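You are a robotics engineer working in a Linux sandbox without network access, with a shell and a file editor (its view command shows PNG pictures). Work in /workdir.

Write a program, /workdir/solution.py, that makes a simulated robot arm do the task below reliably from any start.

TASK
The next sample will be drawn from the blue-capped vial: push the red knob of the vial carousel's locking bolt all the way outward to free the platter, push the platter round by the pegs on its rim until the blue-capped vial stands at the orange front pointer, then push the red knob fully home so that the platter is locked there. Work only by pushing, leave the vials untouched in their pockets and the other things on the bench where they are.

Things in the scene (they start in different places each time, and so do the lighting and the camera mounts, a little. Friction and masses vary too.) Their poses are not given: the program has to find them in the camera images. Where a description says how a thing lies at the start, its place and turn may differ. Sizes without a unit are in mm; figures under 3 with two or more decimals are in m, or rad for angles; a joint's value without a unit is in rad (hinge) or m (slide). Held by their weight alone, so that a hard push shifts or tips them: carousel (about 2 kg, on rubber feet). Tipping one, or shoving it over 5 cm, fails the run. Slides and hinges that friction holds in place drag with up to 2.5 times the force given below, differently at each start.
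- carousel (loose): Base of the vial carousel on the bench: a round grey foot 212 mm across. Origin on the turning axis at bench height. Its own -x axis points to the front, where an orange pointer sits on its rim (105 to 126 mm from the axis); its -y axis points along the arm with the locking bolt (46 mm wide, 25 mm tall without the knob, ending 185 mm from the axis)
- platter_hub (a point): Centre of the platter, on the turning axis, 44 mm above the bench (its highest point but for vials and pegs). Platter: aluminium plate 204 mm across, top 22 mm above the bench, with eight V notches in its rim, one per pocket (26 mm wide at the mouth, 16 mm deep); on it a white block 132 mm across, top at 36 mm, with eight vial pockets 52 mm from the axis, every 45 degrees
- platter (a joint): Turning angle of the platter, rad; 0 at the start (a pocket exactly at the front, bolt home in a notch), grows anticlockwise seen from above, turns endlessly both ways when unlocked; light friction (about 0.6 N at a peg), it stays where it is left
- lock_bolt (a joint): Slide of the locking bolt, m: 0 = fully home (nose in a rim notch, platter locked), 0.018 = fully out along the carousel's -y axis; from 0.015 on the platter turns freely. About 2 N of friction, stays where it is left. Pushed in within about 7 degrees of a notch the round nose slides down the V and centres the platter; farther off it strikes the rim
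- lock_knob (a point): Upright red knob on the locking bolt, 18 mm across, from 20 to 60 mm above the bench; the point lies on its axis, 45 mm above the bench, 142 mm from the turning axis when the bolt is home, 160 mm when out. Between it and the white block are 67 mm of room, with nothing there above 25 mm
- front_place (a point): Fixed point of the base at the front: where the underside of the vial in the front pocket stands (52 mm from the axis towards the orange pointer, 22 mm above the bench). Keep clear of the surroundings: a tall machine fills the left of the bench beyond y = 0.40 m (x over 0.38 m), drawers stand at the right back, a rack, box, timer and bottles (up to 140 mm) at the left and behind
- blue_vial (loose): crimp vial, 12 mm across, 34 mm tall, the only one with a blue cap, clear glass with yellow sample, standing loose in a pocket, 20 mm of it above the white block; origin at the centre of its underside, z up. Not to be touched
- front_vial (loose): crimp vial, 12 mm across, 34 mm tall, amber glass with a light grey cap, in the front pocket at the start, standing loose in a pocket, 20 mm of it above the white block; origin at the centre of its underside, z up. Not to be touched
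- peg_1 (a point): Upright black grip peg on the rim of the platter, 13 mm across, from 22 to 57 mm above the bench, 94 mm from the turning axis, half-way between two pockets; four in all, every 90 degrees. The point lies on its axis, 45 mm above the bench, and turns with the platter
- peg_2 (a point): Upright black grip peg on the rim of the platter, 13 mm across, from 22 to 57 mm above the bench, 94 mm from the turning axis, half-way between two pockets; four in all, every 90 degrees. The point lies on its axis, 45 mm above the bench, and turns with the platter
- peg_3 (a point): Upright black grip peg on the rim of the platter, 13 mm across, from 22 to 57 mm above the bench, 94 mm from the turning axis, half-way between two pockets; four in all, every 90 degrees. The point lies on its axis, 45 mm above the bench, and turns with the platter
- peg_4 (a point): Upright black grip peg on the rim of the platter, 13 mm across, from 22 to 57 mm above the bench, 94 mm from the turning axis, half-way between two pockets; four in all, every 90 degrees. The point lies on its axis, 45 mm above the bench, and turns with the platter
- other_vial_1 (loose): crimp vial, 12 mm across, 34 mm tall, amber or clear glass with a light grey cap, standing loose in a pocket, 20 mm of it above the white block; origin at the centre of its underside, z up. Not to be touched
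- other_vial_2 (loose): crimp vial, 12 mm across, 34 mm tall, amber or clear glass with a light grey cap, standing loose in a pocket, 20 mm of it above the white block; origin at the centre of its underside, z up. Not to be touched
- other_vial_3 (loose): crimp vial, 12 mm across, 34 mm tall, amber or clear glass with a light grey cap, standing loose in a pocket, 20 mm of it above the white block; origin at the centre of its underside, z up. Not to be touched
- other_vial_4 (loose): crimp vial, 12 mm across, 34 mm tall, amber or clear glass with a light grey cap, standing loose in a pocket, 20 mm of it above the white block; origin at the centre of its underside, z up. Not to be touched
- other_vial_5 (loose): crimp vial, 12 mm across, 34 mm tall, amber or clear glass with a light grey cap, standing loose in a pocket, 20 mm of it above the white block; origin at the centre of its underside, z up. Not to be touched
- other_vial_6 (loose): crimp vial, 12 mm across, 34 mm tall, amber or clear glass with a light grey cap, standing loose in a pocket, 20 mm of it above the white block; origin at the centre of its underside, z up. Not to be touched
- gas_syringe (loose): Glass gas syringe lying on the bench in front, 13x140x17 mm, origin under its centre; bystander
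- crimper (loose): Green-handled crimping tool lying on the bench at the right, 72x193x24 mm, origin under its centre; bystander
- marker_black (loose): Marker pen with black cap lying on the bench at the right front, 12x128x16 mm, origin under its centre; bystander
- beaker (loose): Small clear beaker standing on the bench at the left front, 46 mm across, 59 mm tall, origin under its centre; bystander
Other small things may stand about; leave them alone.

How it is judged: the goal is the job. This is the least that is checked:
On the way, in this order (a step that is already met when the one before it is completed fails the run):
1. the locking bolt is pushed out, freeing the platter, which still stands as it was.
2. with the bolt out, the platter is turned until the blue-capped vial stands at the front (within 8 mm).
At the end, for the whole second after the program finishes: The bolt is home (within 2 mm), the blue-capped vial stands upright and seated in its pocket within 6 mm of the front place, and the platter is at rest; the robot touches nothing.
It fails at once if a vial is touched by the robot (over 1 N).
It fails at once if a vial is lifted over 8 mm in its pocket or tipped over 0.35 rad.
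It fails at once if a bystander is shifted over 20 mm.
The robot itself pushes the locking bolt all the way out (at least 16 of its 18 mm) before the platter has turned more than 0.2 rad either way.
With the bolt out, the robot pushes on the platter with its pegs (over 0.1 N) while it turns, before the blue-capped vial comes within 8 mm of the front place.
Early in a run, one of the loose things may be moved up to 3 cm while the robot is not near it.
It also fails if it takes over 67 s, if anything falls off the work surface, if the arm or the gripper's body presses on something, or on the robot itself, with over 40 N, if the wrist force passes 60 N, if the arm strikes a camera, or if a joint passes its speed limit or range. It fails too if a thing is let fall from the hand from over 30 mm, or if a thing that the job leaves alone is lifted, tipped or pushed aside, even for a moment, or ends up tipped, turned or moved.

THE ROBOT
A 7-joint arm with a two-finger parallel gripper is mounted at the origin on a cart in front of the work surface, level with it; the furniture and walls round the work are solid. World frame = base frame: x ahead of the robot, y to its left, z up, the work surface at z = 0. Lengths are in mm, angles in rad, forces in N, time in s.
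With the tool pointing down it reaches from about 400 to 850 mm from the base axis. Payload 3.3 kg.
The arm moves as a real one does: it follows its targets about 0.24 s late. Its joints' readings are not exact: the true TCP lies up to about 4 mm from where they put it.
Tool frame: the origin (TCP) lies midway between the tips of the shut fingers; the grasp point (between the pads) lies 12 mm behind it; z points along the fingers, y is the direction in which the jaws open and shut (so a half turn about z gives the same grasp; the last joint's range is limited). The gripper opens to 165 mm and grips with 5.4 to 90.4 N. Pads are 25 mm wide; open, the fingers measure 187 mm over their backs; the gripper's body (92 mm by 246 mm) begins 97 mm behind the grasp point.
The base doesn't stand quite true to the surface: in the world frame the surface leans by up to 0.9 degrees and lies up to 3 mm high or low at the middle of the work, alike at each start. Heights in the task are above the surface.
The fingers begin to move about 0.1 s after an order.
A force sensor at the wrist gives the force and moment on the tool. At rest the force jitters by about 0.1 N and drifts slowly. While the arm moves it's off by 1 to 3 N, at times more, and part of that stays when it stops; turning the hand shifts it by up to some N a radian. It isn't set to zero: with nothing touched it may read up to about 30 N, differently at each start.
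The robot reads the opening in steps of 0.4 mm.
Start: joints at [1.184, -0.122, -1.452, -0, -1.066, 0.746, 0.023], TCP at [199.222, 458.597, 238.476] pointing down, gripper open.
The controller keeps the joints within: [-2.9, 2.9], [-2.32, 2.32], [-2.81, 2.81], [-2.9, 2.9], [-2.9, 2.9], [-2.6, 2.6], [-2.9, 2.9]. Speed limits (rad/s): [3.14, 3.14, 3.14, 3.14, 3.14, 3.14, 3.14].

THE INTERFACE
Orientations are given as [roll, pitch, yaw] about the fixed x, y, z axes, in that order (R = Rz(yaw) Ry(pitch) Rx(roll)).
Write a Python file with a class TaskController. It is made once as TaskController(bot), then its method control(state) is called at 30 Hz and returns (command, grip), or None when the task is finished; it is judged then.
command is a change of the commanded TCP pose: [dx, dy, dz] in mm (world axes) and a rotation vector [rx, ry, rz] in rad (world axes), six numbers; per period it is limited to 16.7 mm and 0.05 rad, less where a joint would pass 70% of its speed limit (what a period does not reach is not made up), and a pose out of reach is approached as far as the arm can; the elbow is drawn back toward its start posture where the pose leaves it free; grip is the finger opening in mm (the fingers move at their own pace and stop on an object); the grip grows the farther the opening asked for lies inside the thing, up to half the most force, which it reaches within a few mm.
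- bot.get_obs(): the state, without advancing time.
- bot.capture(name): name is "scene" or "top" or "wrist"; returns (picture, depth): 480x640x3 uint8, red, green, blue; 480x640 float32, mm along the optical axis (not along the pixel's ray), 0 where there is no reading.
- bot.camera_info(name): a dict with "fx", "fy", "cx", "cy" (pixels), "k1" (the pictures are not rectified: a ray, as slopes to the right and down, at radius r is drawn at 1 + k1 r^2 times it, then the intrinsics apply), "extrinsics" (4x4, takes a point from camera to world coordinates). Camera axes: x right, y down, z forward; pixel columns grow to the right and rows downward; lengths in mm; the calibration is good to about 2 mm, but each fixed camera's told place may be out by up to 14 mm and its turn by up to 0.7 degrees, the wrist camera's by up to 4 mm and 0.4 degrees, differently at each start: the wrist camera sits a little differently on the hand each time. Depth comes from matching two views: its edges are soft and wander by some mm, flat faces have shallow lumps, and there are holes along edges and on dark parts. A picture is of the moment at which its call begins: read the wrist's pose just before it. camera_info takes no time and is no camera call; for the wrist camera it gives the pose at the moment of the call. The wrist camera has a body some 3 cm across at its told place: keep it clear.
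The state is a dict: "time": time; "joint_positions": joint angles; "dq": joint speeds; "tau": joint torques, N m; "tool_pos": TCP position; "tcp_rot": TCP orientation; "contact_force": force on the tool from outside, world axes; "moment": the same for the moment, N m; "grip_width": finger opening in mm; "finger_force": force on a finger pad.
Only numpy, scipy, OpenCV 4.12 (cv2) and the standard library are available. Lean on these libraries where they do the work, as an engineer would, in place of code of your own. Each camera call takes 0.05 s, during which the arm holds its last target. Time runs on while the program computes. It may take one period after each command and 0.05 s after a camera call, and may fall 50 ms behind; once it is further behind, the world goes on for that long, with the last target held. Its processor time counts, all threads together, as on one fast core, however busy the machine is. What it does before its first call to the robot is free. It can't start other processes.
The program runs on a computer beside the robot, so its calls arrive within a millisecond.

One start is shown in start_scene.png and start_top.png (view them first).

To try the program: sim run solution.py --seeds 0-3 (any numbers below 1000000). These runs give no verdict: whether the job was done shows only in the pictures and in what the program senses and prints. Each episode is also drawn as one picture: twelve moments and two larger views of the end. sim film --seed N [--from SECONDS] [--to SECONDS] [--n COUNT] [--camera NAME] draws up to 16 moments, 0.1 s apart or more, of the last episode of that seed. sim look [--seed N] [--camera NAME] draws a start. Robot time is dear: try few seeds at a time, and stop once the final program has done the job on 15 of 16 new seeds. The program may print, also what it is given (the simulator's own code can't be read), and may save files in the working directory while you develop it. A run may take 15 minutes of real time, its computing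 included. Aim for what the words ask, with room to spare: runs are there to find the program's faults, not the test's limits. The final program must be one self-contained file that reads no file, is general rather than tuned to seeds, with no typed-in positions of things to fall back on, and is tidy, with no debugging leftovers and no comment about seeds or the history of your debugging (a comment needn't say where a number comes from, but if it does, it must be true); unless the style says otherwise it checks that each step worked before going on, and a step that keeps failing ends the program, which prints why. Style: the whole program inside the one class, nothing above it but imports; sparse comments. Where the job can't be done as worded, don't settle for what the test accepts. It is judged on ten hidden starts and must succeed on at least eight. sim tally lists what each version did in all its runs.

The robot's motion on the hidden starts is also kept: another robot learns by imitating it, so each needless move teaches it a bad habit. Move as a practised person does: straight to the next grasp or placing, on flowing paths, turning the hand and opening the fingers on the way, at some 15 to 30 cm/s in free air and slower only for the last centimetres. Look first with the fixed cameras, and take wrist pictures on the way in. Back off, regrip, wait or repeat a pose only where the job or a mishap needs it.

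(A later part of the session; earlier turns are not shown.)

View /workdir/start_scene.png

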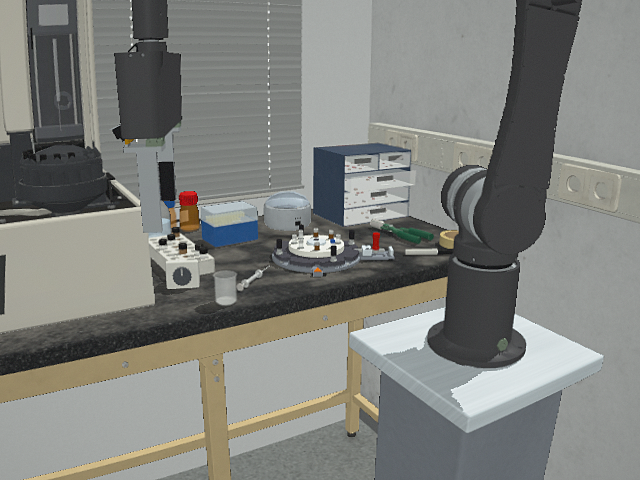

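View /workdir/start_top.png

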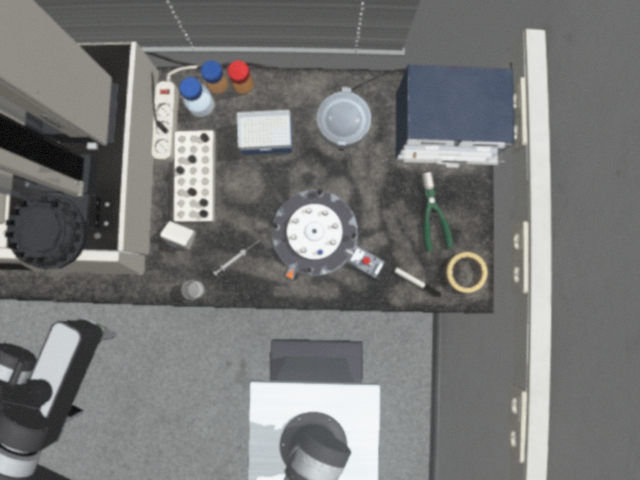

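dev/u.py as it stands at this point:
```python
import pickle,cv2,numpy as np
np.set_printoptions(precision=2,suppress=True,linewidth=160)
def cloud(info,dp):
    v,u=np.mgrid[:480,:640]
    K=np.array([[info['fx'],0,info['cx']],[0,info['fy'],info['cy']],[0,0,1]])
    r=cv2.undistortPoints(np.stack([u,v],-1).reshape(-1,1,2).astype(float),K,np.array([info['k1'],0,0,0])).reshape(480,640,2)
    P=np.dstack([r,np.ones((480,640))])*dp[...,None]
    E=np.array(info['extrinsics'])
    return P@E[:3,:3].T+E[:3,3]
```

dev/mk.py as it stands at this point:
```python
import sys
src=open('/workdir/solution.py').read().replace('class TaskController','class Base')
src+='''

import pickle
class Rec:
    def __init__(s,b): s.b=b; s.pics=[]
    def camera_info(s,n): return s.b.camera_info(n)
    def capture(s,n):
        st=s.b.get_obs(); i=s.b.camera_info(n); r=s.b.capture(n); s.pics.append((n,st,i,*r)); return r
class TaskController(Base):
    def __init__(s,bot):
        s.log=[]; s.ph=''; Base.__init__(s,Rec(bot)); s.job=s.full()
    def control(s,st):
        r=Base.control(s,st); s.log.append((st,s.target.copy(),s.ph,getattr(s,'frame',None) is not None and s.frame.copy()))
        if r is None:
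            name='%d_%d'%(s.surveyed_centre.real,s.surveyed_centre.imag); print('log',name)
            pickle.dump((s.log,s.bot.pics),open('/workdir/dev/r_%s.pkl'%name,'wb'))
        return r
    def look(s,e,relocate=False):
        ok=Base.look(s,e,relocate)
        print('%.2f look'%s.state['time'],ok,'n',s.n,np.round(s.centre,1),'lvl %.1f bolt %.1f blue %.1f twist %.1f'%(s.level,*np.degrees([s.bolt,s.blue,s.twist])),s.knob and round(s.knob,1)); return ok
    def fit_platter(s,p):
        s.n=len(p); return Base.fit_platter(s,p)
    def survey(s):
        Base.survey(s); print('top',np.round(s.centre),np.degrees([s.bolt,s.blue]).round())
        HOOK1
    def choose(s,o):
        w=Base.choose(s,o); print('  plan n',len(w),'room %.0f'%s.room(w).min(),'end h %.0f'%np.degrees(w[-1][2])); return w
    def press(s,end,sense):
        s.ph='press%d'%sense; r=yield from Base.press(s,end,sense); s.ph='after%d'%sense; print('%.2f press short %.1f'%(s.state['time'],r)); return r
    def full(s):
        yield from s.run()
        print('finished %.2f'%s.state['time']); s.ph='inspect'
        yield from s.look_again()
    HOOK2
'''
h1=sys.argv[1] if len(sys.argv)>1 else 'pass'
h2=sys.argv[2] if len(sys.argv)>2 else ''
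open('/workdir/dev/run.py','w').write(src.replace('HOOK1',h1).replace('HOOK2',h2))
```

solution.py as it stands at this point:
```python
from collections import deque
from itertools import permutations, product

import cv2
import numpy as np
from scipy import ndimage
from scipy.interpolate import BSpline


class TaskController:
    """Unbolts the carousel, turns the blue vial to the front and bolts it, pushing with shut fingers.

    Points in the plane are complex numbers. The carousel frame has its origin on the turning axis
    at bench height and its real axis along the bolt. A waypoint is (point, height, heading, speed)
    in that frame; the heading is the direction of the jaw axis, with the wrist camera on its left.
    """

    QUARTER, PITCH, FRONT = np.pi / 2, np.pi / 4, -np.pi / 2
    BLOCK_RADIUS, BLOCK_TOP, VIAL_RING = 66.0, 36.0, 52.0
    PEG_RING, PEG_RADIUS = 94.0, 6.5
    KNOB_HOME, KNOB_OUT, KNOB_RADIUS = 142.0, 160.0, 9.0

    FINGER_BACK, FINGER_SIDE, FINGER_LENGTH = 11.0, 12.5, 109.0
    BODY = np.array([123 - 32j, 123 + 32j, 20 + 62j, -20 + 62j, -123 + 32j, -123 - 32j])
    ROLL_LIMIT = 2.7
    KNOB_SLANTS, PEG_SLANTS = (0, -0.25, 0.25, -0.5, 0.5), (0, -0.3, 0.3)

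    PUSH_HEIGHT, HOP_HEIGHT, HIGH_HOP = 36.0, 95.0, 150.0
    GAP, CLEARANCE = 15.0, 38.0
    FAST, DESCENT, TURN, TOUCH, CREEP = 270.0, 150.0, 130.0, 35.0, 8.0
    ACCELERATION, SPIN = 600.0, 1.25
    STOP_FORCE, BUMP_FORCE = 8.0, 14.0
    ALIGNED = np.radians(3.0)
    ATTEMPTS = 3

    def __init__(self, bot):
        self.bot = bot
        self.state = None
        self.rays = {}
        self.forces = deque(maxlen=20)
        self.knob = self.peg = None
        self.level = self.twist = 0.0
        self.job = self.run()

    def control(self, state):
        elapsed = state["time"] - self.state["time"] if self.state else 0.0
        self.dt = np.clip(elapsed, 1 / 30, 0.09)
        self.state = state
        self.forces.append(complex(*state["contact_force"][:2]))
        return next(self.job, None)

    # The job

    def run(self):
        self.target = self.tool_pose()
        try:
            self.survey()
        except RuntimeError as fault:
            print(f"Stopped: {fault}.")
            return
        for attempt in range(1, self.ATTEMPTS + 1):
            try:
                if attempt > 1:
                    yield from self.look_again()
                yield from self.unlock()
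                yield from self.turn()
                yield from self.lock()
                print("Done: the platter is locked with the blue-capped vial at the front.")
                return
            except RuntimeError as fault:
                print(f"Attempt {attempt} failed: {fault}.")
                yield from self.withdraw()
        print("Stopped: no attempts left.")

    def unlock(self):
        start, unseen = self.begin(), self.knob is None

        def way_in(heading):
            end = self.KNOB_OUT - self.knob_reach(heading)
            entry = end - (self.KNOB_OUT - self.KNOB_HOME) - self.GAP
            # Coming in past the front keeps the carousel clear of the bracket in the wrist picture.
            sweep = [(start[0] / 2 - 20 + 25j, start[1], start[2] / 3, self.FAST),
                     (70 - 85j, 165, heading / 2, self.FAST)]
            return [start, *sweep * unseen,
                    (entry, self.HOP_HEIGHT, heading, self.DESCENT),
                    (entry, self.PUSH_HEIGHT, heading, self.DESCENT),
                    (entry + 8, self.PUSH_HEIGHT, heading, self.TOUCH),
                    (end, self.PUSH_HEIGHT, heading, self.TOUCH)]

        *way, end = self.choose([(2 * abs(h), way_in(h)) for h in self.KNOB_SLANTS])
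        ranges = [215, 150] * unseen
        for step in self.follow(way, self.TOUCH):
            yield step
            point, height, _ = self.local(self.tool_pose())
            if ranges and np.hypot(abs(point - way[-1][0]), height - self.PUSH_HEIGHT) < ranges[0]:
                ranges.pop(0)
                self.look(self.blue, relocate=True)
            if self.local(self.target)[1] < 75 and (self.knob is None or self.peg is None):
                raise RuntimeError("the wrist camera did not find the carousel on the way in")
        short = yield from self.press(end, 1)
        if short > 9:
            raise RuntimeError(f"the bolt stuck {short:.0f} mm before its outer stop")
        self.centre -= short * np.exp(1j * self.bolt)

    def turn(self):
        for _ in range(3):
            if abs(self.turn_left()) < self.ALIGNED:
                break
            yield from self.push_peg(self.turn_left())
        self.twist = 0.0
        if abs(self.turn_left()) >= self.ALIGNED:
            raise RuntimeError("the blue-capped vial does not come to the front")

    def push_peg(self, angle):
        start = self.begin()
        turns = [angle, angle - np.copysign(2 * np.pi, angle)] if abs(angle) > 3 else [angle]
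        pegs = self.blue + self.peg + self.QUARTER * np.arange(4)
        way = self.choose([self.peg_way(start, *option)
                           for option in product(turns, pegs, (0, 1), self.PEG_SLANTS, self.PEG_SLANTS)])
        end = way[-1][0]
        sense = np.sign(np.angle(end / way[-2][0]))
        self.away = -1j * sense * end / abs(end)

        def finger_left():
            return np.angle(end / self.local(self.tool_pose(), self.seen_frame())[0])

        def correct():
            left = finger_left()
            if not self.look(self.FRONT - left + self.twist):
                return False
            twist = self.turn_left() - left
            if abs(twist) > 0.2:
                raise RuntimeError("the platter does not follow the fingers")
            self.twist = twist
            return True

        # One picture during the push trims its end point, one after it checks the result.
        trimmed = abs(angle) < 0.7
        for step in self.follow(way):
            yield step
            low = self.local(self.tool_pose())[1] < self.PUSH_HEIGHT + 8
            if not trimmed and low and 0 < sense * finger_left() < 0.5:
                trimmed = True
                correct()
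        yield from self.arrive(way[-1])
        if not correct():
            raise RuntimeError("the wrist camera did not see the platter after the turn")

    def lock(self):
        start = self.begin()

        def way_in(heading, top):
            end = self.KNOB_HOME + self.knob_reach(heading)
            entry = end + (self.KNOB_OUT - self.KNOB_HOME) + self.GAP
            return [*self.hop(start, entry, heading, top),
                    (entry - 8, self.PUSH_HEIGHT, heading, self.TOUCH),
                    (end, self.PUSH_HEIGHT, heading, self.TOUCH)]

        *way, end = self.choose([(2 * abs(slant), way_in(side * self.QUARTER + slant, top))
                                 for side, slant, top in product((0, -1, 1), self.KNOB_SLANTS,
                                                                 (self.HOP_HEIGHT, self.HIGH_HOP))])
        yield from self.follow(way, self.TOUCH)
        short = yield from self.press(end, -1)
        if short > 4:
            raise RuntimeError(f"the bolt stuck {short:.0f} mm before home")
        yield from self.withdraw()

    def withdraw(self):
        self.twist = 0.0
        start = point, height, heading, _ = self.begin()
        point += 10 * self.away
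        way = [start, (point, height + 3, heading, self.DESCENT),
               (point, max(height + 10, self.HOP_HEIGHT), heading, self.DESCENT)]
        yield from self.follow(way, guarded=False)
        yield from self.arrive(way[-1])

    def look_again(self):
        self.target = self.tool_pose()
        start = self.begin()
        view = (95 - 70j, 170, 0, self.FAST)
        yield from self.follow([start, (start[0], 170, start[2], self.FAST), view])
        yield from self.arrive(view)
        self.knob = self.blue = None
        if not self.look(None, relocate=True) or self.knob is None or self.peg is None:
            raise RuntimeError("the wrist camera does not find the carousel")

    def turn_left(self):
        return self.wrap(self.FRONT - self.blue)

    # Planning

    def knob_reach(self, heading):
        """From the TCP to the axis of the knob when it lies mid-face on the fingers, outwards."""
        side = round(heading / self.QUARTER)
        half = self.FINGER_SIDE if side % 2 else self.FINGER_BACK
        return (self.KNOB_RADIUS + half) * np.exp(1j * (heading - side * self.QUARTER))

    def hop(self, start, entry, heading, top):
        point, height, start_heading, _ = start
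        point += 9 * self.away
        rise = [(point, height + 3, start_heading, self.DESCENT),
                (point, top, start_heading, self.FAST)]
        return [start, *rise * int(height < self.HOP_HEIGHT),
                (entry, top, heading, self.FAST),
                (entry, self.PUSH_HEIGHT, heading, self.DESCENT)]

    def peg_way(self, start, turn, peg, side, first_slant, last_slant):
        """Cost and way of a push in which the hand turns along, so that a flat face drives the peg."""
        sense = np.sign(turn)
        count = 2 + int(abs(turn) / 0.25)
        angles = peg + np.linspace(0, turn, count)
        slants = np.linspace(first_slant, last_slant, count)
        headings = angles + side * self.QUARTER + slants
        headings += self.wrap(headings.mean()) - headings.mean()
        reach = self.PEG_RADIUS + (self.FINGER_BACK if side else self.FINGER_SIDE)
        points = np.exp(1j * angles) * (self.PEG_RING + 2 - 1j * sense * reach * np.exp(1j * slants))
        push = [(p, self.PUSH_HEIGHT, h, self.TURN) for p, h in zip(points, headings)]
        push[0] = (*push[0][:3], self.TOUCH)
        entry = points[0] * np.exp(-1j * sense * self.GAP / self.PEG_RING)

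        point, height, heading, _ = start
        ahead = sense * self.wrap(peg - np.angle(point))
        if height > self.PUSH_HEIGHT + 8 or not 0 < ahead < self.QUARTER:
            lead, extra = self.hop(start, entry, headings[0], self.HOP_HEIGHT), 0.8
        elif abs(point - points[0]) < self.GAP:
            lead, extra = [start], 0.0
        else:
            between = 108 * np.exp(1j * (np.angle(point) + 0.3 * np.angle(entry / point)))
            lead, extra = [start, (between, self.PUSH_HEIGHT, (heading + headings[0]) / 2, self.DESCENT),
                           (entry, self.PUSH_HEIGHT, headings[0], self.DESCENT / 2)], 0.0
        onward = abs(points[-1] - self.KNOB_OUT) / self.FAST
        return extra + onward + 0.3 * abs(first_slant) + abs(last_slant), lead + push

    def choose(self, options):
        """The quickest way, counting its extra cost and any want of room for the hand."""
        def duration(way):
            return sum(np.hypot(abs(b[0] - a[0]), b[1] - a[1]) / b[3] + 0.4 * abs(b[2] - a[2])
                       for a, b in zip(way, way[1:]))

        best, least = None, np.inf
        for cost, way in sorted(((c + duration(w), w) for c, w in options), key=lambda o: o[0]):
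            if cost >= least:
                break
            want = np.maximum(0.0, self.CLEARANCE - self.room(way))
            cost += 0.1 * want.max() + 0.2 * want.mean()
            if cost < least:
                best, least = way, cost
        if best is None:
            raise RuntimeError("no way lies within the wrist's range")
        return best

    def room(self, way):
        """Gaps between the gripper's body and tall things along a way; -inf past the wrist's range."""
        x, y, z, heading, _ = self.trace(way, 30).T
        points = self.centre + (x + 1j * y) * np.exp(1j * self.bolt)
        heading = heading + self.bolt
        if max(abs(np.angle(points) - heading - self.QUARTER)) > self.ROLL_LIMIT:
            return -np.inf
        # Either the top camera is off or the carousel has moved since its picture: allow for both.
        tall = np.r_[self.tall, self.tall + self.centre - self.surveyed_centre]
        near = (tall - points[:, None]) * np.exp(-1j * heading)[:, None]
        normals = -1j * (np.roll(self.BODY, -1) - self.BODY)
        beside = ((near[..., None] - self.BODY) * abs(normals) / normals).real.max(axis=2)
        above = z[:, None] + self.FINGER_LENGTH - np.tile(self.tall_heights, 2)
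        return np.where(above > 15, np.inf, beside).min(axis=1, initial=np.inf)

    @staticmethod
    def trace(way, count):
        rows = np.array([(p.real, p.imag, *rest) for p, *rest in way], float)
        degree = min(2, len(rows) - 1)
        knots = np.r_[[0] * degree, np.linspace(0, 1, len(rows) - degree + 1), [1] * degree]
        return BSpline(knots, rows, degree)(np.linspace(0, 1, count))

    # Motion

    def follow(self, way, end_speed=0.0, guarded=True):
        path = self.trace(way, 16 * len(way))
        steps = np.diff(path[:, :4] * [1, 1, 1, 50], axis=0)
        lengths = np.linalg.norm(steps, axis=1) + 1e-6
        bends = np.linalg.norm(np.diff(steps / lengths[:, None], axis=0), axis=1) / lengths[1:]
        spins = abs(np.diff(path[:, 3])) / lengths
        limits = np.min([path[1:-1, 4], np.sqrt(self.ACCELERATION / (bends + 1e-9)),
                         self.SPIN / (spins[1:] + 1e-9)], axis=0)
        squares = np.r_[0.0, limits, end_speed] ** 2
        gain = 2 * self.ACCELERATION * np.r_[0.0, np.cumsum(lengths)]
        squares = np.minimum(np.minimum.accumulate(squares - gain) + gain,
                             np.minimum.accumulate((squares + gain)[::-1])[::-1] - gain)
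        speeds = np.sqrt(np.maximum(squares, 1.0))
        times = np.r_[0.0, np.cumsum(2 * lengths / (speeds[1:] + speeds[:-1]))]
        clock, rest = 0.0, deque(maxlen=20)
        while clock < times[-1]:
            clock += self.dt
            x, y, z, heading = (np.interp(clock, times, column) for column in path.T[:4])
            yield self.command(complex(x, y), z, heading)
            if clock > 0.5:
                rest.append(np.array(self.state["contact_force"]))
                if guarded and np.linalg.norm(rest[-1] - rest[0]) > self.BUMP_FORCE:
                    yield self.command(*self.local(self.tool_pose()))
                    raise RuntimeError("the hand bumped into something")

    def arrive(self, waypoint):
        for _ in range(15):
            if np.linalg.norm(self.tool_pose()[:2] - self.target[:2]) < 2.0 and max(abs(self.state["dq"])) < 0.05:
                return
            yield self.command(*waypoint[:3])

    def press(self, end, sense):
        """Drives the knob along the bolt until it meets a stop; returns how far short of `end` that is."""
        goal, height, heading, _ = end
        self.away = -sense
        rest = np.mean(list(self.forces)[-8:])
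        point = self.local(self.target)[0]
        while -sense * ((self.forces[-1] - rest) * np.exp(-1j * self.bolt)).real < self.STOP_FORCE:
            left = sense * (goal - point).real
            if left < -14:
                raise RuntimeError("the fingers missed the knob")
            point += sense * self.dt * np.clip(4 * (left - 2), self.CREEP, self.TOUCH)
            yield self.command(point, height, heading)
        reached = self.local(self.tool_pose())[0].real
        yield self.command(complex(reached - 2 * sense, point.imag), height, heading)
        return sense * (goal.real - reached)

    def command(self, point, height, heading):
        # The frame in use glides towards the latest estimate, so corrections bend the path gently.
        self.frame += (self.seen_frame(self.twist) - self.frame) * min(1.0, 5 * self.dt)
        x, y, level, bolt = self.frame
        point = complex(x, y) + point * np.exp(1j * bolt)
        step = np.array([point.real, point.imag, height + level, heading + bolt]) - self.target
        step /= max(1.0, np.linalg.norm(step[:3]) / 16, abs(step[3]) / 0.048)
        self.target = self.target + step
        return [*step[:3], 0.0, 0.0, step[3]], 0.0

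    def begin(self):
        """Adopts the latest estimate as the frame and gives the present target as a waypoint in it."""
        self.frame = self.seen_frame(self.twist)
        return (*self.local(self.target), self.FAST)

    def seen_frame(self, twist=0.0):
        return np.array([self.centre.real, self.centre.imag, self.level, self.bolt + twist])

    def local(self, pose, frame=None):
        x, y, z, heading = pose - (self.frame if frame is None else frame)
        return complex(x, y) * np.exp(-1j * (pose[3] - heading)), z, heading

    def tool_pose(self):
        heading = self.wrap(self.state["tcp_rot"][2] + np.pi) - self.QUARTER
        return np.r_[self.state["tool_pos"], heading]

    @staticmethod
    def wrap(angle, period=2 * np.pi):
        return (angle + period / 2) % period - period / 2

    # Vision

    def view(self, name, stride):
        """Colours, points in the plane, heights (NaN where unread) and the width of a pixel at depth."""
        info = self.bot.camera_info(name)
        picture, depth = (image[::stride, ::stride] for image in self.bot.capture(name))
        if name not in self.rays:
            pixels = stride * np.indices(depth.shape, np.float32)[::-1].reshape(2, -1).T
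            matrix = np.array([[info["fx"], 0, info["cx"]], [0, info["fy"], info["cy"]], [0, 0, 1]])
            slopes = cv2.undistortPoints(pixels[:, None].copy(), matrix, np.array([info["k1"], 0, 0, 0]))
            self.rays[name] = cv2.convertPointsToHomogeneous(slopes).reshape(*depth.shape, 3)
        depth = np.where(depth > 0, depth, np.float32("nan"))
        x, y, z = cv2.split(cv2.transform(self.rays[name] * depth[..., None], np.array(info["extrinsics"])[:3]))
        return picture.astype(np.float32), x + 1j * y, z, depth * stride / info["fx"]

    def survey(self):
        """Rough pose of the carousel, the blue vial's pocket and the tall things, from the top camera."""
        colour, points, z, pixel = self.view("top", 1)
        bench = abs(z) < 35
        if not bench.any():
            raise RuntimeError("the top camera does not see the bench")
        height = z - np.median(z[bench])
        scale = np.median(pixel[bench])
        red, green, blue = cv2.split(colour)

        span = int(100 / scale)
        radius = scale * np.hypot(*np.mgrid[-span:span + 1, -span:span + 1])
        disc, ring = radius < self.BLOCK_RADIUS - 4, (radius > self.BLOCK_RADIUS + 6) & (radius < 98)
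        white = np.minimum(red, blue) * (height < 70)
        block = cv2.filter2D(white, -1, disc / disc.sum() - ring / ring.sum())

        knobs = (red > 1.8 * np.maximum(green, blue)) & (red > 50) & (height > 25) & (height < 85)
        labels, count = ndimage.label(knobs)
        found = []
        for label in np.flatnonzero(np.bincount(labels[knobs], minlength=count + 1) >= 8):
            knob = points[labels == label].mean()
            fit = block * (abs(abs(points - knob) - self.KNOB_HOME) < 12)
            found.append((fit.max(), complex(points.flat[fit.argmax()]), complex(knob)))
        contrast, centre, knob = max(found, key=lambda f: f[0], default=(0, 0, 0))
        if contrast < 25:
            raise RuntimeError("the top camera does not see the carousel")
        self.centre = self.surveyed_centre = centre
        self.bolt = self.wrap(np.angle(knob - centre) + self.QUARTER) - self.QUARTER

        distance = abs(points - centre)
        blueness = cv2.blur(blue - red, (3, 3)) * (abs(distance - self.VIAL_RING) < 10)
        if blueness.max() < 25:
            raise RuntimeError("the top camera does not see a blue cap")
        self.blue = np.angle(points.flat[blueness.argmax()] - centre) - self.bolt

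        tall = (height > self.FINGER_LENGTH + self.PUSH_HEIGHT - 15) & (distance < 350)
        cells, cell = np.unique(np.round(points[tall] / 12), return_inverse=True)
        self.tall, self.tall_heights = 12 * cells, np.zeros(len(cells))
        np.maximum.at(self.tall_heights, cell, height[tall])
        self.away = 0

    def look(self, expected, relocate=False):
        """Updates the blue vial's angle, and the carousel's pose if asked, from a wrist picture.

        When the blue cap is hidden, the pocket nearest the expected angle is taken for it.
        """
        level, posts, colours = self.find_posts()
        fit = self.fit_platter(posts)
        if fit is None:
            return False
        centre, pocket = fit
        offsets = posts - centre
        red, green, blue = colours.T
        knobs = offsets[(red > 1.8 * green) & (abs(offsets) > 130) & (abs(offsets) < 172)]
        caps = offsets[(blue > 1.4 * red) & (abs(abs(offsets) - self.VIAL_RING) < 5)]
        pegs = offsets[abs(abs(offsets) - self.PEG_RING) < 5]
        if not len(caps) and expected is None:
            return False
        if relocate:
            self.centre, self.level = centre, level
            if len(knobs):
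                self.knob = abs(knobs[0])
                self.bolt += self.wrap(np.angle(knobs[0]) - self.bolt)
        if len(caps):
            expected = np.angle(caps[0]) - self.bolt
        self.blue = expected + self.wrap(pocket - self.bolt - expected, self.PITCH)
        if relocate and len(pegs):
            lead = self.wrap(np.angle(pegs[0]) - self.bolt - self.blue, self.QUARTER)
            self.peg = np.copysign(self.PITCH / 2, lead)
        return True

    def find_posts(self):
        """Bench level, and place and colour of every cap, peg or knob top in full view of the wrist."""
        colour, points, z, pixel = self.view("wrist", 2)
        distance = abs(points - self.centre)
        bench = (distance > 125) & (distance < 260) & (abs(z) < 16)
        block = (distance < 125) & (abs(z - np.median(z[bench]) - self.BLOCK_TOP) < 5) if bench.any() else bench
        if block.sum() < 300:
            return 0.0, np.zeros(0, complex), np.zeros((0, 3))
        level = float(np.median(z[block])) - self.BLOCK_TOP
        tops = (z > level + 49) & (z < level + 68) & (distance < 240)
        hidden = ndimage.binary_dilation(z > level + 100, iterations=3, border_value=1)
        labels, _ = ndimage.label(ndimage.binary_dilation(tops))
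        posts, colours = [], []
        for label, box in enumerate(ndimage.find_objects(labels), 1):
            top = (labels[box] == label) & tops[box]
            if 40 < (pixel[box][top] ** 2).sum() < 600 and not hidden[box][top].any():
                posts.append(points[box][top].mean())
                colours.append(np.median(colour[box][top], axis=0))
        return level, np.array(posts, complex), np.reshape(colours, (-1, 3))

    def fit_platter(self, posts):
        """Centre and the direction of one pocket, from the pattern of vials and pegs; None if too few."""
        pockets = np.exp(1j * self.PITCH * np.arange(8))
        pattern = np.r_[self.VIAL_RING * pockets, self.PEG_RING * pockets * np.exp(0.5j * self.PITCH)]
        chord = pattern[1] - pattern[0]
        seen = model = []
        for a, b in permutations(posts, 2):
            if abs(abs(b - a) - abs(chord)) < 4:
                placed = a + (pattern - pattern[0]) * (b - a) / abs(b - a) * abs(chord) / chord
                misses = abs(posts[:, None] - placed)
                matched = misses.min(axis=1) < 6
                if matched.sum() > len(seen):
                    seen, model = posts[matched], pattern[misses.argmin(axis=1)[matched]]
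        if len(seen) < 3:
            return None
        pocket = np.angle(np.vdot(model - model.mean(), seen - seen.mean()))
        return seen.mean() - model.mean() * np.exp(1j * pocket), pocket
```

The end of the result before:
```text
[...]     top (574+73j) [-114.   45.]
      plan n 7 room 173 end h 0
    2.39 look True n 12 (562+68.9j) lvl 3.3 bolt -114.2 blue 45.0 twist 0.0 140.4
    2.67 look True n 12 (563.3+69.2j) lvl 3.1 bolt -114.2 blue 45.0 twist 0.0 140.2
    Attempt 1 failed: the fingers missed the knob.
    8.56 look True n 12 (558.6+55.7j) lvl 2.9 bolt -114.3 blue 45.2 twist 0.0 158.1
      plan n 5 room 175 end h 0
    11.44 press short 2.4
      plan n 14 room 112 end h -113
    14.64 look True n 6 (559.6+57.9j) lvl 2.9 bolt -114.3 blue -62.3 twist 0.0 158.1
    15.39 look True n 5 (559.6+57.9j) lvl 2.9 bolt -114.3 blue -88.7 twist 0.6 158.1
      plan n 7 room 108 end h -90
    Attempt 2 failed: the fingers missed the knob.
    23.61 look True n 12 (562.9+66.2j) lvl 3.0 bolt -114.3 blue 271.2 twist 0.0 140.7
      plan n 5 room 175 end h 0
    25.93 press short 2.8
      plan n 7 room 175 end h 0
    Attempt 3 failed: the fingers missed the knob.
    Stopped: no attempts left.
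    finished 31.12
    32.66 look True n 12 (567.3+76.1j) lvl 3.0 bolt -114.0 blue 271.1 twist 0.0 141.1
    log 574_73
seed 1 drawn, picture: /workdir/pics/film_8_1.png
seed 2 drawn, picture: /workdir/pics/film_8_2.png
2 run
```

```bash
cd /workdir; cat > dev/f.py <<'E'
from u import *
import sys,glob,os
def plot(names):
  rows=[]
  for name in names:
    log,pics=pickle.load(open(name,'rb'))
    ph=[l[2] for l in log]; st=[j for j in range(1,len(ph)) if ph[j].startswith('press') and ph[j]!=ph[j-1]]
    I=[]
    for j in st[:3]:
        sense=int(ph[j][5:]); fr=log[j][3]; u=np.exp(1j*fr[3])
        e=j
        while ph[e]==ph[j] and e-j<110: e+=1
        L=log[j-12:e+14]
        F=np.array([complex(*l[0]['contact_force'][:2]) for l in L])/u; F=-sense*(F-F[8:16].mean())
        X=np.array([complex(*l[0]['tool_pos'][:2])-complex(*fr[:2]) for l in L])/u
        C=np.array([complex(*l[1][:2])-complex(*fr[:2]) for l in L])/u
        im=np.full((330,630,3),255,np.uint8)
        for f in range(-2,12,2): cv2.line(im,(0,270-f*22),(630,270-f*22),(215,215,215)); cv2.putText(im,str(f),(0,268-f*22),0,.4,(0,0,0))
        for t in range(0,130,15): cv2.line(im,(t*5,0),(t*5,330),(225,225,225))
        ref=122 if sense>0 else 180
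        for y,c in ((F.real,(0,0,255)),(F.imag,(200,200,120)),(sense*(X.real-ref)/3,(255,0,0)),(sense*(C.real-ref)/3,(0,160,0))):
            cv2.polylines(im,[np.c_[np.arange(len(y))*5,270-y*22].astype(np.int32)],False,c,1,cv2.LINE_AA)
        cv2.putText(im,os.path.basename(name)+' '+ph[j],(250,322),0,.5,(0,0,0))
        I.append(im)
    rows.append(np.hstack(I+[np.zeros((330,630,3),np.uint8)]*(3-len(I))))
  cv2.imwrite('dev/a.png',np.vstack(rows))
plot(sorted(glob.glob('dev/r_*.pkl'),key=os.path.getmtime)[-int(sys.argv[1]):])
E
python3 dev/f.py 2
```

View /workdir/dev/a.png

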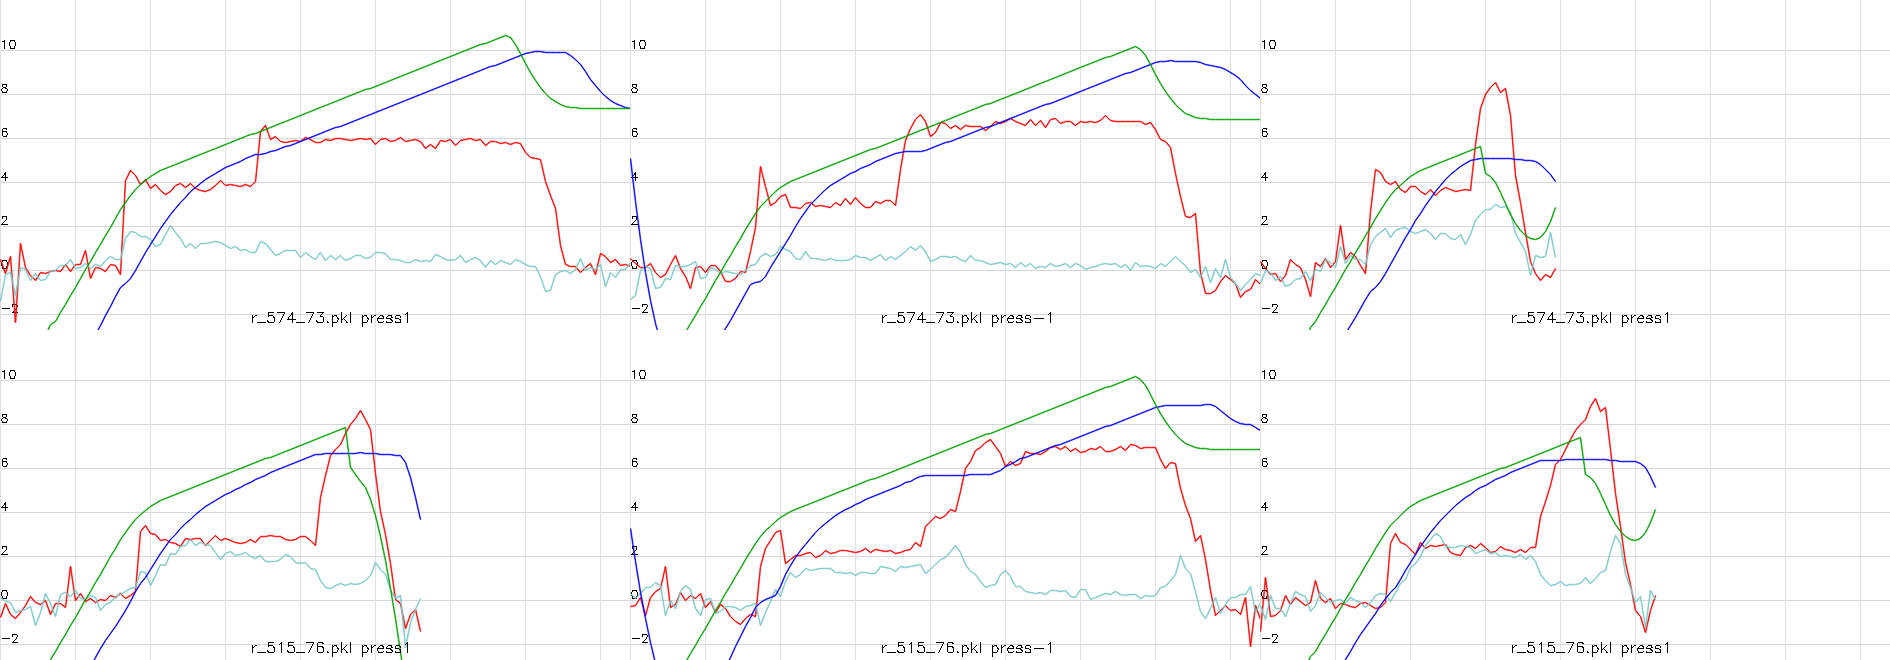

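```bash
cd /workdir; cat > dev/g.py <<'E'
import sys; sys.path.insert(0,'/workdir')
from u import *
import glob,os
from solution import TaskController as T
rows=[]
for name in sorted(glob.glob('dev/r_*.pkl'),key=os.path.getmtime)[-int(sys.argv[1]):]:
    log,pics=pickle.load(open(name,'rb')); log=log[:460]
    im=np.full((300,1860,3),255,np.uint8)
    F=np.array([l[0]['contact_force'] for l in log]); F-=F[0]; t=np.array([l[0]['time'] for l in log])
    P=np.array([l[0]['tool_pos'] for l in log]); V=np.linalg.norm(np.gradient(P,t,axis=0),axis=1)
    for f in range(-8,10,2): cv2.line(im,(0,150-f*16),(1860,150-f*16),(225,225,225)); cv2.putText(im,str(f),(0,150-f*16),0,.4,(0,0,0))
    for s in range(16): cv2.line(im,(s*120,0),(s*120,300),(225,225,225))
    for y,c in ((F[:,0],(0,0,255)),(F[:,1],(0,160,0)),(F[:,2],(255,0,0)),(V/25-8,(0,0,0)),(P[:,2]/25-8,(0,160,255))):
        cv2.polylines(im,[np.c_[t*120,150-y*16].astype(np.int32)],False,c,1,cv2.LINE_AA)
    rows.append(im)
cv2.imwrite('dev/b.png',np.vstack(rows))
E
python3 dev/g.py 2
cat > dev/sc.py <<'E'
import sys; sys.path.insert(0,'/workdir')
from u import *
import glob
from solution import TaskController as T
class Bot:
    def camera_info(s,n): return s.p[0]
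    def capture(s,n): return s.p[1],s.p[2]
b=Bot()
for name in glob.glob('dev/r_*.pkl'):
    log,pics=pickle.load(open(name,'rb')); c=T(b); b.p=pics[0][2:]; c.survey()
    for p in pics[1:]:
        b.p=p[2:]; l,posts,col=c.find_posts(); f=c.fit_platter(posts)
        r=np.sort(abs(posts-f[0])); print(name,np.round(f[0],1),r.round(1))
E
python3 dev/sc.py
```

View /workdir/dev/b.png

```text
dev/r_574_73.pkl (562+68.9j) [ 51.   51.5  51.6  51.7  51.8  52.2  92.3  92.6 140.4 206.3 209.1 233.8]
dev/r_574_73.pkl (563.3+69.2j) [ 51.3  51.4  51.6  51.7  51.9  51.9  52.   52.2  92.8  92.9  93.5 140.2]
dev/r_574_73.pkl (558.6+55.7j) [ 51.6  51.7  51.8  52.   52.1  52.1  52.2  52.4  92.8  93.1  93.8 158.1]
dev/r_574_73.pkl (558.5+60.7j) [51.4 51.5 51.5 51.7 92.5 92.5]
dev/r_574_73.pkl (559.8+61.1j) [51.3 51.4 51.6 92.2 92.2]
dev/r_574_73.pkl (562.9+66.2j) [ 51.7  51.7  51.8  51.9  52.   52.1  52.1  52.3  92.5  93.   93.5 140.7]
dev/r_574_73.pkl (567.3+76.1j) [ 51.4  51.4  51.5  51.5  52.   52.1  52.2  52.4  93.1  93.6  93.6 141.1]
dev/r_515_76.pkl (523+61.9j) [ 51.5  51.5  51.9  52.   52.1  92.3  92.5 140.1]
dev/r_515_76.pkl (524.4+62j) [ 51.5  51.6  51.6  51.7  51.8  51.8  52.   91.7  92.5 140.5]
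dev/r_515_76.pkl (524.5+61.4j) [51.2 51.6 51.7 51.7]
dev/r_515_76.pkl (524.4+62j) [51.2 51.4 51.6 92.2 92.5]
dev/r_515_76.pkl (520.4+69.8j) [ 50.9  51.7  51.7  51.8  52.   52.   52.   52.   92.5  93.1 140.6]
dev/r_515_76.pkl (517+76.3j) [ 50.9  51.5  52.   52.   52.1  52.3  52.3  52.3  93.1  93.6 140.8]
dev/r_515_76.pkl (516.9+76.6j) [ 50.9  51.6  51.6  51.9  51.9  52.1  52.3  52.4  92.2  92.9 140.5]
```

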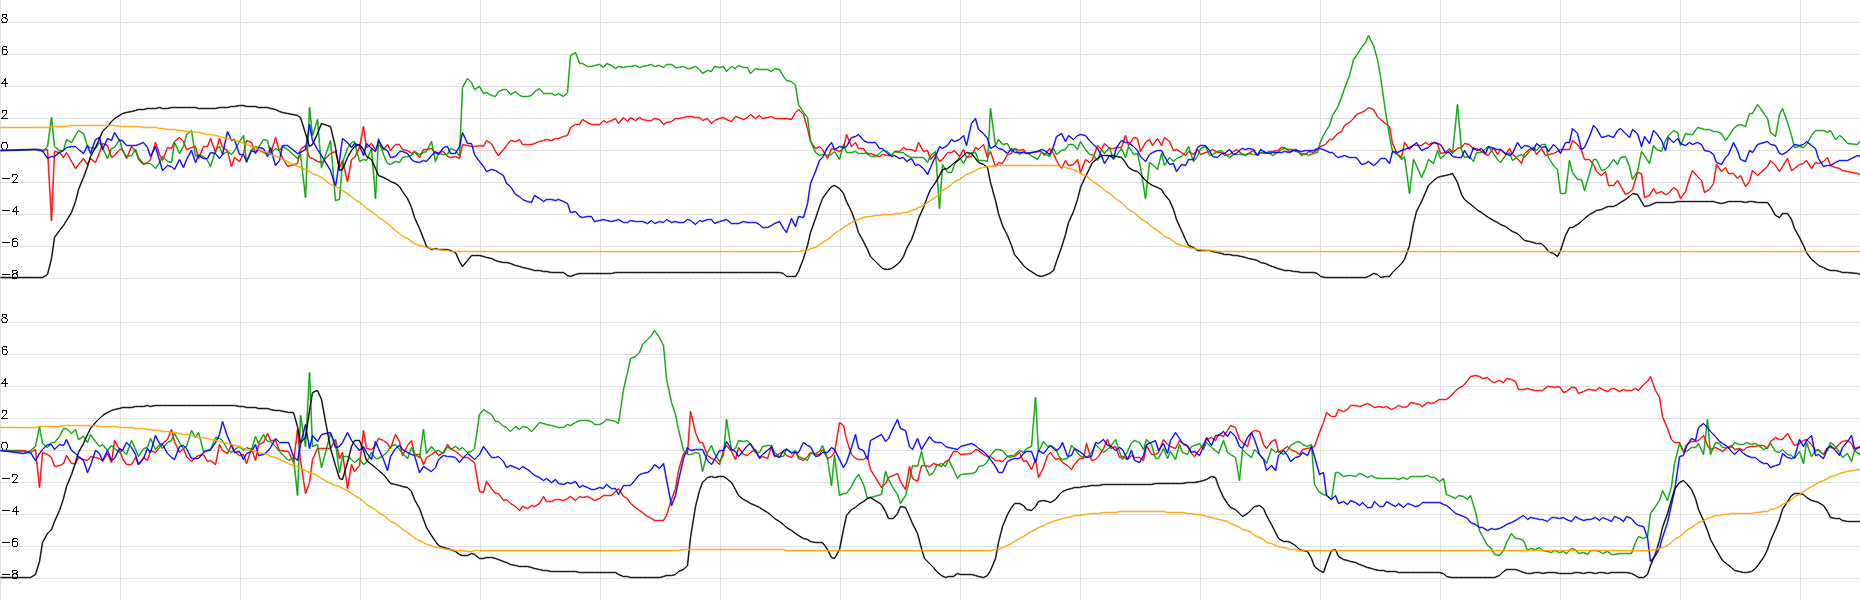

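```bash
cd /workdir; cat > dev/h.py <<'E'
from u import *
import sys
log,pics=pickle.load(open(sys.argv[1],'rb'))
ph=[l[2] for l in log]; st=[j for j in range(1,len(ph)) if ph[j].startswith('press') and ph[j]!=ph[j-1]]
for j in st[:2]:
    fr=log[j][3]; u=np.exp(1j*fr[3]); F0=np.median([l[0]['contact_force'] for l in log[j-8:j]],0)
    for l in log[j-4:j+54:2]:
        s=l[0]; F=s['contact_force']-F0; f=complex(*F[:2])/u; x=(complex(*s['tool_pos'][:2])-complex(*fr[:2]))/u; c=(complex(*l[1][:2])-complex(*fr[:2]))/u
        print('%.2f x %.1f %.2f z %.2f | c %.1f %.2f %.2f | F %.1f %.1f %.1f'%(s['time'],x.real,x.imag,s['tool_pos'][2],c.real,c.imag,l[1][2],f.real,f.imag,F[2]),s['tcp_rot'][:2]*1000%3141.6)
    print()
E
python3 dev/h.py dev/r_574_73.pkl
```

```text
3.29 x 105.4 -1.52 z 74.90 | c 111.7 0.01 40.74 | F 0.0 0.2 -0.3 [0.06 0.38]
3.36 x 106.5 -0.57 z 65.51 | c 114.6 0.01 39.12 | F -0.0 -0.2 0.0 [   0.16 3141.35]
3.42 x 107.7 -0.31 z 57.32 | c 116.2 -0.00 39.08 | F -0.0 -0.5 -0.5 [   0.33 3140.68]
3.49 x 108.9 -0.41 z 51.13 | c 118.5 -0.00 39.08 | F -0.0 -0.7 -0.7 [   0.49 3140.23]
3.56 x 110.1 -0.51 z 47.18 | c 120.8 -0.01 39.09 | F -0.4 -0.4 -0.7 [   0.45 3140.34]
3.62 x 112.0 -0.20 z 44.89 | c 123.2 -0.01 39.09 | F 0.3 -0.3 0.0 [3141.48 3140.77]
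3.69 x 114.5 0.10 z 43.21 | c 125.5 -0.01 39.09 | F -0.2 -0.4 0.2 [3141.52 3140.65]
3.76 x 117.1 0.09 z 41.84 | c 127.9 -0.01 39.09 | F -0.4 -0.9 -0.2 [   0.27 3139.74]
3.83 x 119.6 0.24 z 41.20 | c 130.2 -0.01 39.09 | F 0.1 -0.7 0.3 [   0.25 3139.62]
3.89 x 120.9 0.33 z 41.21 | c 132.1 -0.01 39.09 | F -4.6 -2.0 0.5 [3139.8  3140.07]
3.96 x 123.1 0.41 z 41.22 | c 133.6 -0.01 39.09 | F -4.0 -1.8 -0.2 [3139.64 3140.29]
4.03 x 125.5 0.46 z 41.24 | c 134.7 -0.01 39.09 | F -3.8 -1.6 -1.0 [3139.6  3140.44]
4.09 x 127.7 0.50 z 41.25 | c 135.5 -0.01 39.09 | F -3.7 -1.4 -1.1 [3139.51 3140.68]
4.16 x 129.5 0.53 z 41.25 | c 136.1 -0.01 39.09 | F -3.7 -2.2 -1.3 [3139.44 3140.91]
4.22 x 131.2 0.57 z 41.27 | c 136.7 -0.01 39.09 | F -4.0 -1.7 -2.0 [3139.6  3141.09]
4.29 x 132.7 0.59 z 41.28 | c 137.2 -0.01 39.09 | F -4.0 -1.4 -2.7 [3140.13 3141.14]
4.36 x 133.8 0.61 z 41.29 | c 137.7 -0.01 39.09 | F -3.7 -1.5 -3.0 [3140.56 3141.2 ]
4.42 x 134.8 0.62 z 41.30 | c 138.3 -0.01 39.09 | F -3.7 -1.5 -3.2 [3140.89 3141.19]
4.49 x 135.6 0.67 z 41.39 | c 138.8 -0.01 39.09 | F -4.2 -1.5 -2.9 [3141.08 3141.31]
4.56 x 136.3 0.73 z 41.48 | c 139.3 -0.01 39.09 | F -4.0 -1.2 -3.0 [3141.22 3141.44]
4.62 x 136.9 0.80 z 41.57 | c 139.9 -0.01 39.09 | F -3.9 -1.1 -3.1 [3141.26    0.04]
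4.69 x 137.5 0.82 z 41.60 | c 140.4 -0.01 39.09 | F -3.9 -1.0 -3.1 [3141.34    0.1 ]
4.76 x 137.8 0.87 z 41.62 | c 140.9 -0.01 39.09 | F -6.4 -1.5 -3.8 [3141.07    0.31]
4.83 x 138.1 0.95 z 41.62 | c 141.5 -0.01 39.09 | F -6.0 -1.2 -4.1 [3141.02    0.61]
4.89 x 138.6 1.04 z 41.62 | c 142.0 -0.01 39.09 | F -6.0 -1.0 -4.1 [3140.92    0.84]
4.96 x 139.0 1.11 z 41.62 | c 142.5 -0.01 39.09 | F -5.9 -1.1 -4.4 [3140.88    1.03]
5.03 x 139.6 1.18 z 41.62 | c 143.1 -0.01 39.09 | F -5.9 -0.8 -4.3 [3140.84    1.18]
5.09 x 140.1 1.23 z 41.62 | c 143.6 -0.01 39.09 | F -6.0 -0.9 -4.4 [3140.79    1.28]
5.16 x 140.6 1.27 z 41.61 | c 144.1 -0.01 39.09 | F -5.9 -1.0 -4.2 [3140.77    1.37]

17.44 x 192.6 0.12 z 74.26 | c 192.0 -0.00 40.85 | F 0.3 -0.2 0.0 [3140.44    1.15]
17.51 x 193.8 0.42 z 66.86 | c 189.1 -0.00 39.00 | F 0.1 0.4 -0.3 [3138.97    0.83]
17.57 x 193.7 0.08 z 59.19 | c 187.3 0.00 38.95 | F -0.9 0.4 -0.6 [3139.59    0.57]
17.64 x 192.9 -0.44 z 52.80 | c 185.0 -0.00 38.95 | F 0.2 -0.2 -0.5 [3140.96    0.64]
17.71 x 191.3 -0.79 z 48.43 | c 182.7 0.00 38.95 | F 0.2 0.3 -1.0 [0.29 0.5 ]
17.77 x 189.2 -0.76 z 45.79 | c 180.3 -0.00 38.95 | F -0.1 0.0 -0.8 [0.26 0.32]
17.84 x 186.9 -0.61 z 44.28 | c 178.0 0.00 38.95 | F -0.5 0.1 -0.0 [3141.52    0.14]
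17.91 x 184.4 -0.48 z 43.40 | c 175.7 -0.00 38.95 | F -0.1 -0.0 0.2 [3141.15    0.01]
17.98 x 181.9 -0.34 z 42.69 | c 173.3 -0.00 38.95 | F 0.9 0.4 1.9 [3140.51    0.03]
18.04 x 181.6 -0.53 z 42.23 | c 171.4 -0.00 38.95 | F 4.7 0.8 2.5 [3141.09    3.35]
18.11 x 179.7 -0.74 z 41.74 | c 169.9 -0.00 38.95 | F 2.9 0.8 3.2 [3141.33    3.72]
18.18 x 177.5 -0.93 z 41.28 | c 168.8 -0.00 38.95 | F 3.3 1.3 3.1 [3141.58    3.79]
18.24 x 175.2 -0.97 z 41.28 | c 168.0 -0.00 38.95 | F 2.9 1.0 3.1 [0.11 3.34]
18.31 x 173.0 -1.01 z 41.30 | c 167.4 -0.00 38.95 | F 2.8 0.7 2.9 [0.19 2.42]
18.38 x 171.1 -1.05 z 41.32 | c 166.8 -0.00 38.95 | F 3.0 0.7 2.1 [0.39 1.75]
18.44 x 169.6 -1.07 z 41.35 | c 166.3 -0.00 38.95 | F 2.9 0.7 1.8 [0.55 1.3 ]
18.51 x 168.5 -1.09 z 41.39 | c 165.8 -0.00 38.95 | F 2.8 0.7 0.7 [0.69 1.  ]
18.57 x 167.6 -1.11 z 41.40 | c 165.2 0.00 38.95 | F 2.9 0.6 0.4 [0.81 0.81]
18.64 x 166.8 -1.13 z 41.43 | c 164.7 0.00 38.95 | F 3.0 0.7 0.3 [0.89 0.66]
18.71 x 166.2 -1.14 z 41.45 | c 164.2 -0.00 38.95 | F 3.0 0.7 -0.1 [0.95 0.56]
18.77 x 165.5 -1.14 z 41.47 | c 163.6 -0.00 38.95 | F 2.8 0.6 -0.5 [1.   0.47]
18.84 x 165.0 -1.15 z 41.49 | c 163.1 -0.00 38.95 | F 3.0 0.9 -1.0 [1.03 0.42]
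18.91 x 164.4 -1.16 z 41.52 | c 162.6 0.00 38.95 | F 3.1 0.8 -1.4 [1.05 0.37]
18.98 x 163.9 -1.18 z 41.52 | c 162.0 0.00 38.95 | F 4.6 0.9 -1.6 [1.12 0.49]
19.04 x 163.9 -1.21 z 41.54 | c 161.5 -0.00 38.95 | F 6.4 1.2 -1.4 [1.32 0.98]
19.11 x 163.8 -1.23 z 41.54 | c 161.0 -0.00 38.95 | F 7.1 1.3 -1.3 [1.48 1.61]
19.18 x 163.4 -1.30 z 41.54 | c 160.4 -0.00 38.95 | F 6.1 0.6 -1.2 [1.69 1.66]
19.24 x 162.9 -1.39 z 41.55 | c 159.9 0.00 38.95 | F 6.7 0.8 -0.9 [1.89 1.74]
19.31 x 162.4 -1.46 z 41.54 | c 159.4 0.00 38.95 | F 6.4 0.7 -1.0 [2.06 1.78]
```

```bash
cd /workdir; python3 - <<'E'
s=open('solution.py').read()
def rep(a,b):
    global s
    assert s.count(a)==1,a
    s=s.replace(a,b)
a=s.index("    def press("); b=s.index("    def command(")
s=s[:a]+'''    def press(self, end, sense, stroke):
        """Drives the knob over its stroke to the stop; returns how far short of `end` the stop lay.

        The carousel slides at little more than the bolt's drag, so the stop is told by the travel
        since first touch together with a small rise in force.
        """
        goal, height, heading, _ = end
        self.away = -sense
        axis = sense * np.exp(1j * self.bolt)
        point = self.local(self.target)[0]
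        stop, touch, drags = sense * goal.real, None, []
        while True:
            pushes = [-(complex(*s["contact_force"][:2]) / axis).real for s in self.recent]
            places = [((complex(*s["tool_pos"][:2]) - self.centre) / axis).real for s in self.recent]
            if touch is None:
                rest = np.median(pushes[-13:-3])
                if min(pushes[-3:]) - rest > self.TOUCH_FORCE and places[-3] > stop - stroke - 10:
                    touch = np.mean(places[-4:-2])
                    stop = touch + stroke
            else:
                push = min(pushes[-2:]) - rest
                drags.append(push)
                if places[-1] > stop - 1.2 and push > np.median(drags) + self.TOUCH_FORCE:
                    break
                if push > self.BUMP_FORCE:
                    break
            if places[-1] > stop + 2:
                break
            step = self.dt * np.clip(5 * (stop + 1.5 - sense * point.real), self.CREEP, self.TOUCH)
            point += sense * step
            # Sinking a little makes the friction on the knob hold the carousel down, not lift it.
            height -= 0.05 * step
            yield self.command(point, height, heading)
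        yield self.command(complex(sense * (places[-1] - 1), point.imag), height, heading)
        if touch is None:
            raise RuntimeError("the fingers did not feel the knob")
        if abs(places[-1] - stop) > 2:
            raise RuntimeError("the bolt's stop was not felt at the end of its stroke")
        return sense * goal.real - places[-1]

'''+s[b:]
rep("    STOP_FORCE, BUMP_FORCE = 8.0, 14.0","    TOUCH_FORCE, BUMP_FORCE = 1.1, 9.0")
rep("TOUCH, CREEP = 270.0, 150.0, 130.0, 35.0, 8.0","TOUCH, CREEP = 270.0, 150.0, 130.0, 35.0, 7.0")
rep("    KNOB_HOME, KNOB_OUT, KNOB_RADIUS = 142.0, 160.0, 9.0","    KNOB_HOME, KNOB_OUT, STROKE, KNOB_RADIUS = 142.0, 160.0, 18.0, 9.0")
s=s.replace("(self.KNOB_OUT - self.KNOB_HOME)","self.STROKE")
rep("self.forces = deque(maxlen=20)","self.recent = deque(maxlen=20)")
rep('self.forces.append(complex(*state["contact_force"][:2]))','self.recent.append(state)')
rep('''        short = yield from self.press(end, 1)
        if short > 9:
            raise RuntimeError(f"the bolt stuck {short:.0f} mm before its outer stop")
''','''        short = yield from self.press(end, 1, min(self.STROKE, self.KNOB_OUT - self.knob))
''')
rep('''        short = yield from self.press(end, -1)
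        if short > 4:
            raise RuntimeError(f"the bolt stuck {short:.0f} mm before home")
''','''        yield from self.press(end, -1, self.STROKE)
''')
rep('''                yield from self.unlock()
                yield from self.turn()
                yield from self.lock()
''','''                if not (self.knob_at(self.KNOB_HOME) and abs(self.turn_left()) < self.ALIGNED):
                    if not self.knob_at(self.KNOB_OUT):
                        yield from self.unlock()
                    yield from self.turn()
                    yield from self.lock()
''')
rep('''    def turn_left(self):''','''    def knob_at(self, radius):
        return self.knob is not None and abs(self.knob - radius) < 1.5

    def turn_left(self):''')
rep('''        clock, rest = 0.0, deque(maxlen=20)
''','''        clock = 0.0
''')
rep('''            if clock > 0.5:
                rest.append(np.array(self.state["contact_force"]))
                if guarded and np.linalg.norm(rest[-1] - rest[0]) > self.BUMP_FORCE:
                    yield self.command(*self.local(self.tool_pose()))
                    raise RuntimeError("the hand bumped into something")
''','''            if guarded and clock > 0.8 and self.bumped():
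                yield self.command(*self.local(self.tool_pose()))
                raise RuntimeError("the hand bumped into something")

    def bumped(self):
        forces = np.array([state["contact_force"] for state in self.recent])
        return np.linalg.norm(forces[-2:] - np.median(forces, axis=0), axis=1).min() > self.BUMP_FORCE
''')
# flat top of each post only
rep('''                posts.append(points[box][top].mean())
''','''                top &= z[box] > np.median(z[box][top]) - 1
                posts.append(points[box][top].mean())
''')
open('solution.py','w').write(s)
m=open('dev/mk.py').read()
m=m.replace("def press(s,end,sense)","def press(s,end,sense,k)").replace("Base.press(s,end,sense)","Base.press(s,end,sense,k)")
open('dev/mk.py','w').write(m)
E
sed -i 's/def press(s,end,sense)/def press(s,end,sense,k)/' dev/plan.py
python3 dev/sc.py
```

```text
dev/r_574_73.pkl (561.9+68.9j) [ 51.1  51.7  51.8  51.8  51.8  52.3  92.3  92.8 140.3 206.9 209.4 233.8]
dev/r_574_73.pkl (563.3+69.1j) [ 51.3  51.5  51.5  51.5  51.6  51.7  52.   52.1  92.9  93.   93.1 140. ]
dev/r_574_73.pkl (558.5+55.7j) [ 51.4  51.5  51.8  51.9  51.9  52.   52.   52.1  92.5  93.5  93.6 158. ]
dev/r_574_73.pkl (558.6+60.6j) [51.4 51.5 51.6 51.6 92.6 93. ]
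dev/r_574_73.pkl (559.8+61.1j) [51.3 51.3 51.5 92.7 92.8]
dev/r_574_73.pkl (562.9+66.1j) [ 51.7  51.7  51.9  52.   52.3  52.3  52.4  52.5  93.   93.1  93.8 140.9]
dev/r_574_73.pkl (567.3+76.1j) [ 51.3  51.4  51.5  51.6  51.8  51.8  52.   52.7  93.5  93.5  93.6 141.3]
dev/r_515_76.pkl (523+62j) [ 51.2  51.3  51.7  52.   52.1  92.6  93.  140.2]
dev/r_515_76.pkl (524.4+61.9j) [ 51.3  51.5  51.6  51.7  51.8  51.8  51.9  92.3  93.  140.8]
dev/r_515_76.pkl (524.5+61.3j) [51.  51.4 51.5 51.8]
dev/r_515_76.pkl (524.6+62j) [51.1 51.4 51.6 92.8 92.9]
dev/r_515_76.pkl (520.4+69.6j) [ 50.9  51.3  51.7  51.7  51.8  52.   52.1  52.2  92.6  93.  140.2]
dev/r_515_76.pkl (516.9+76.3j) [ 51.   51.6  51.8  51.9  52.2  52.2  52.2  52.3  93.2  93.8 140.7]
dev/r_515_76.pkl (516.8+76.5j) [ 50.9  51.2  51.5  51.8  51.9  52.   52.2  52.4  92.8  93.2 140.4]
```

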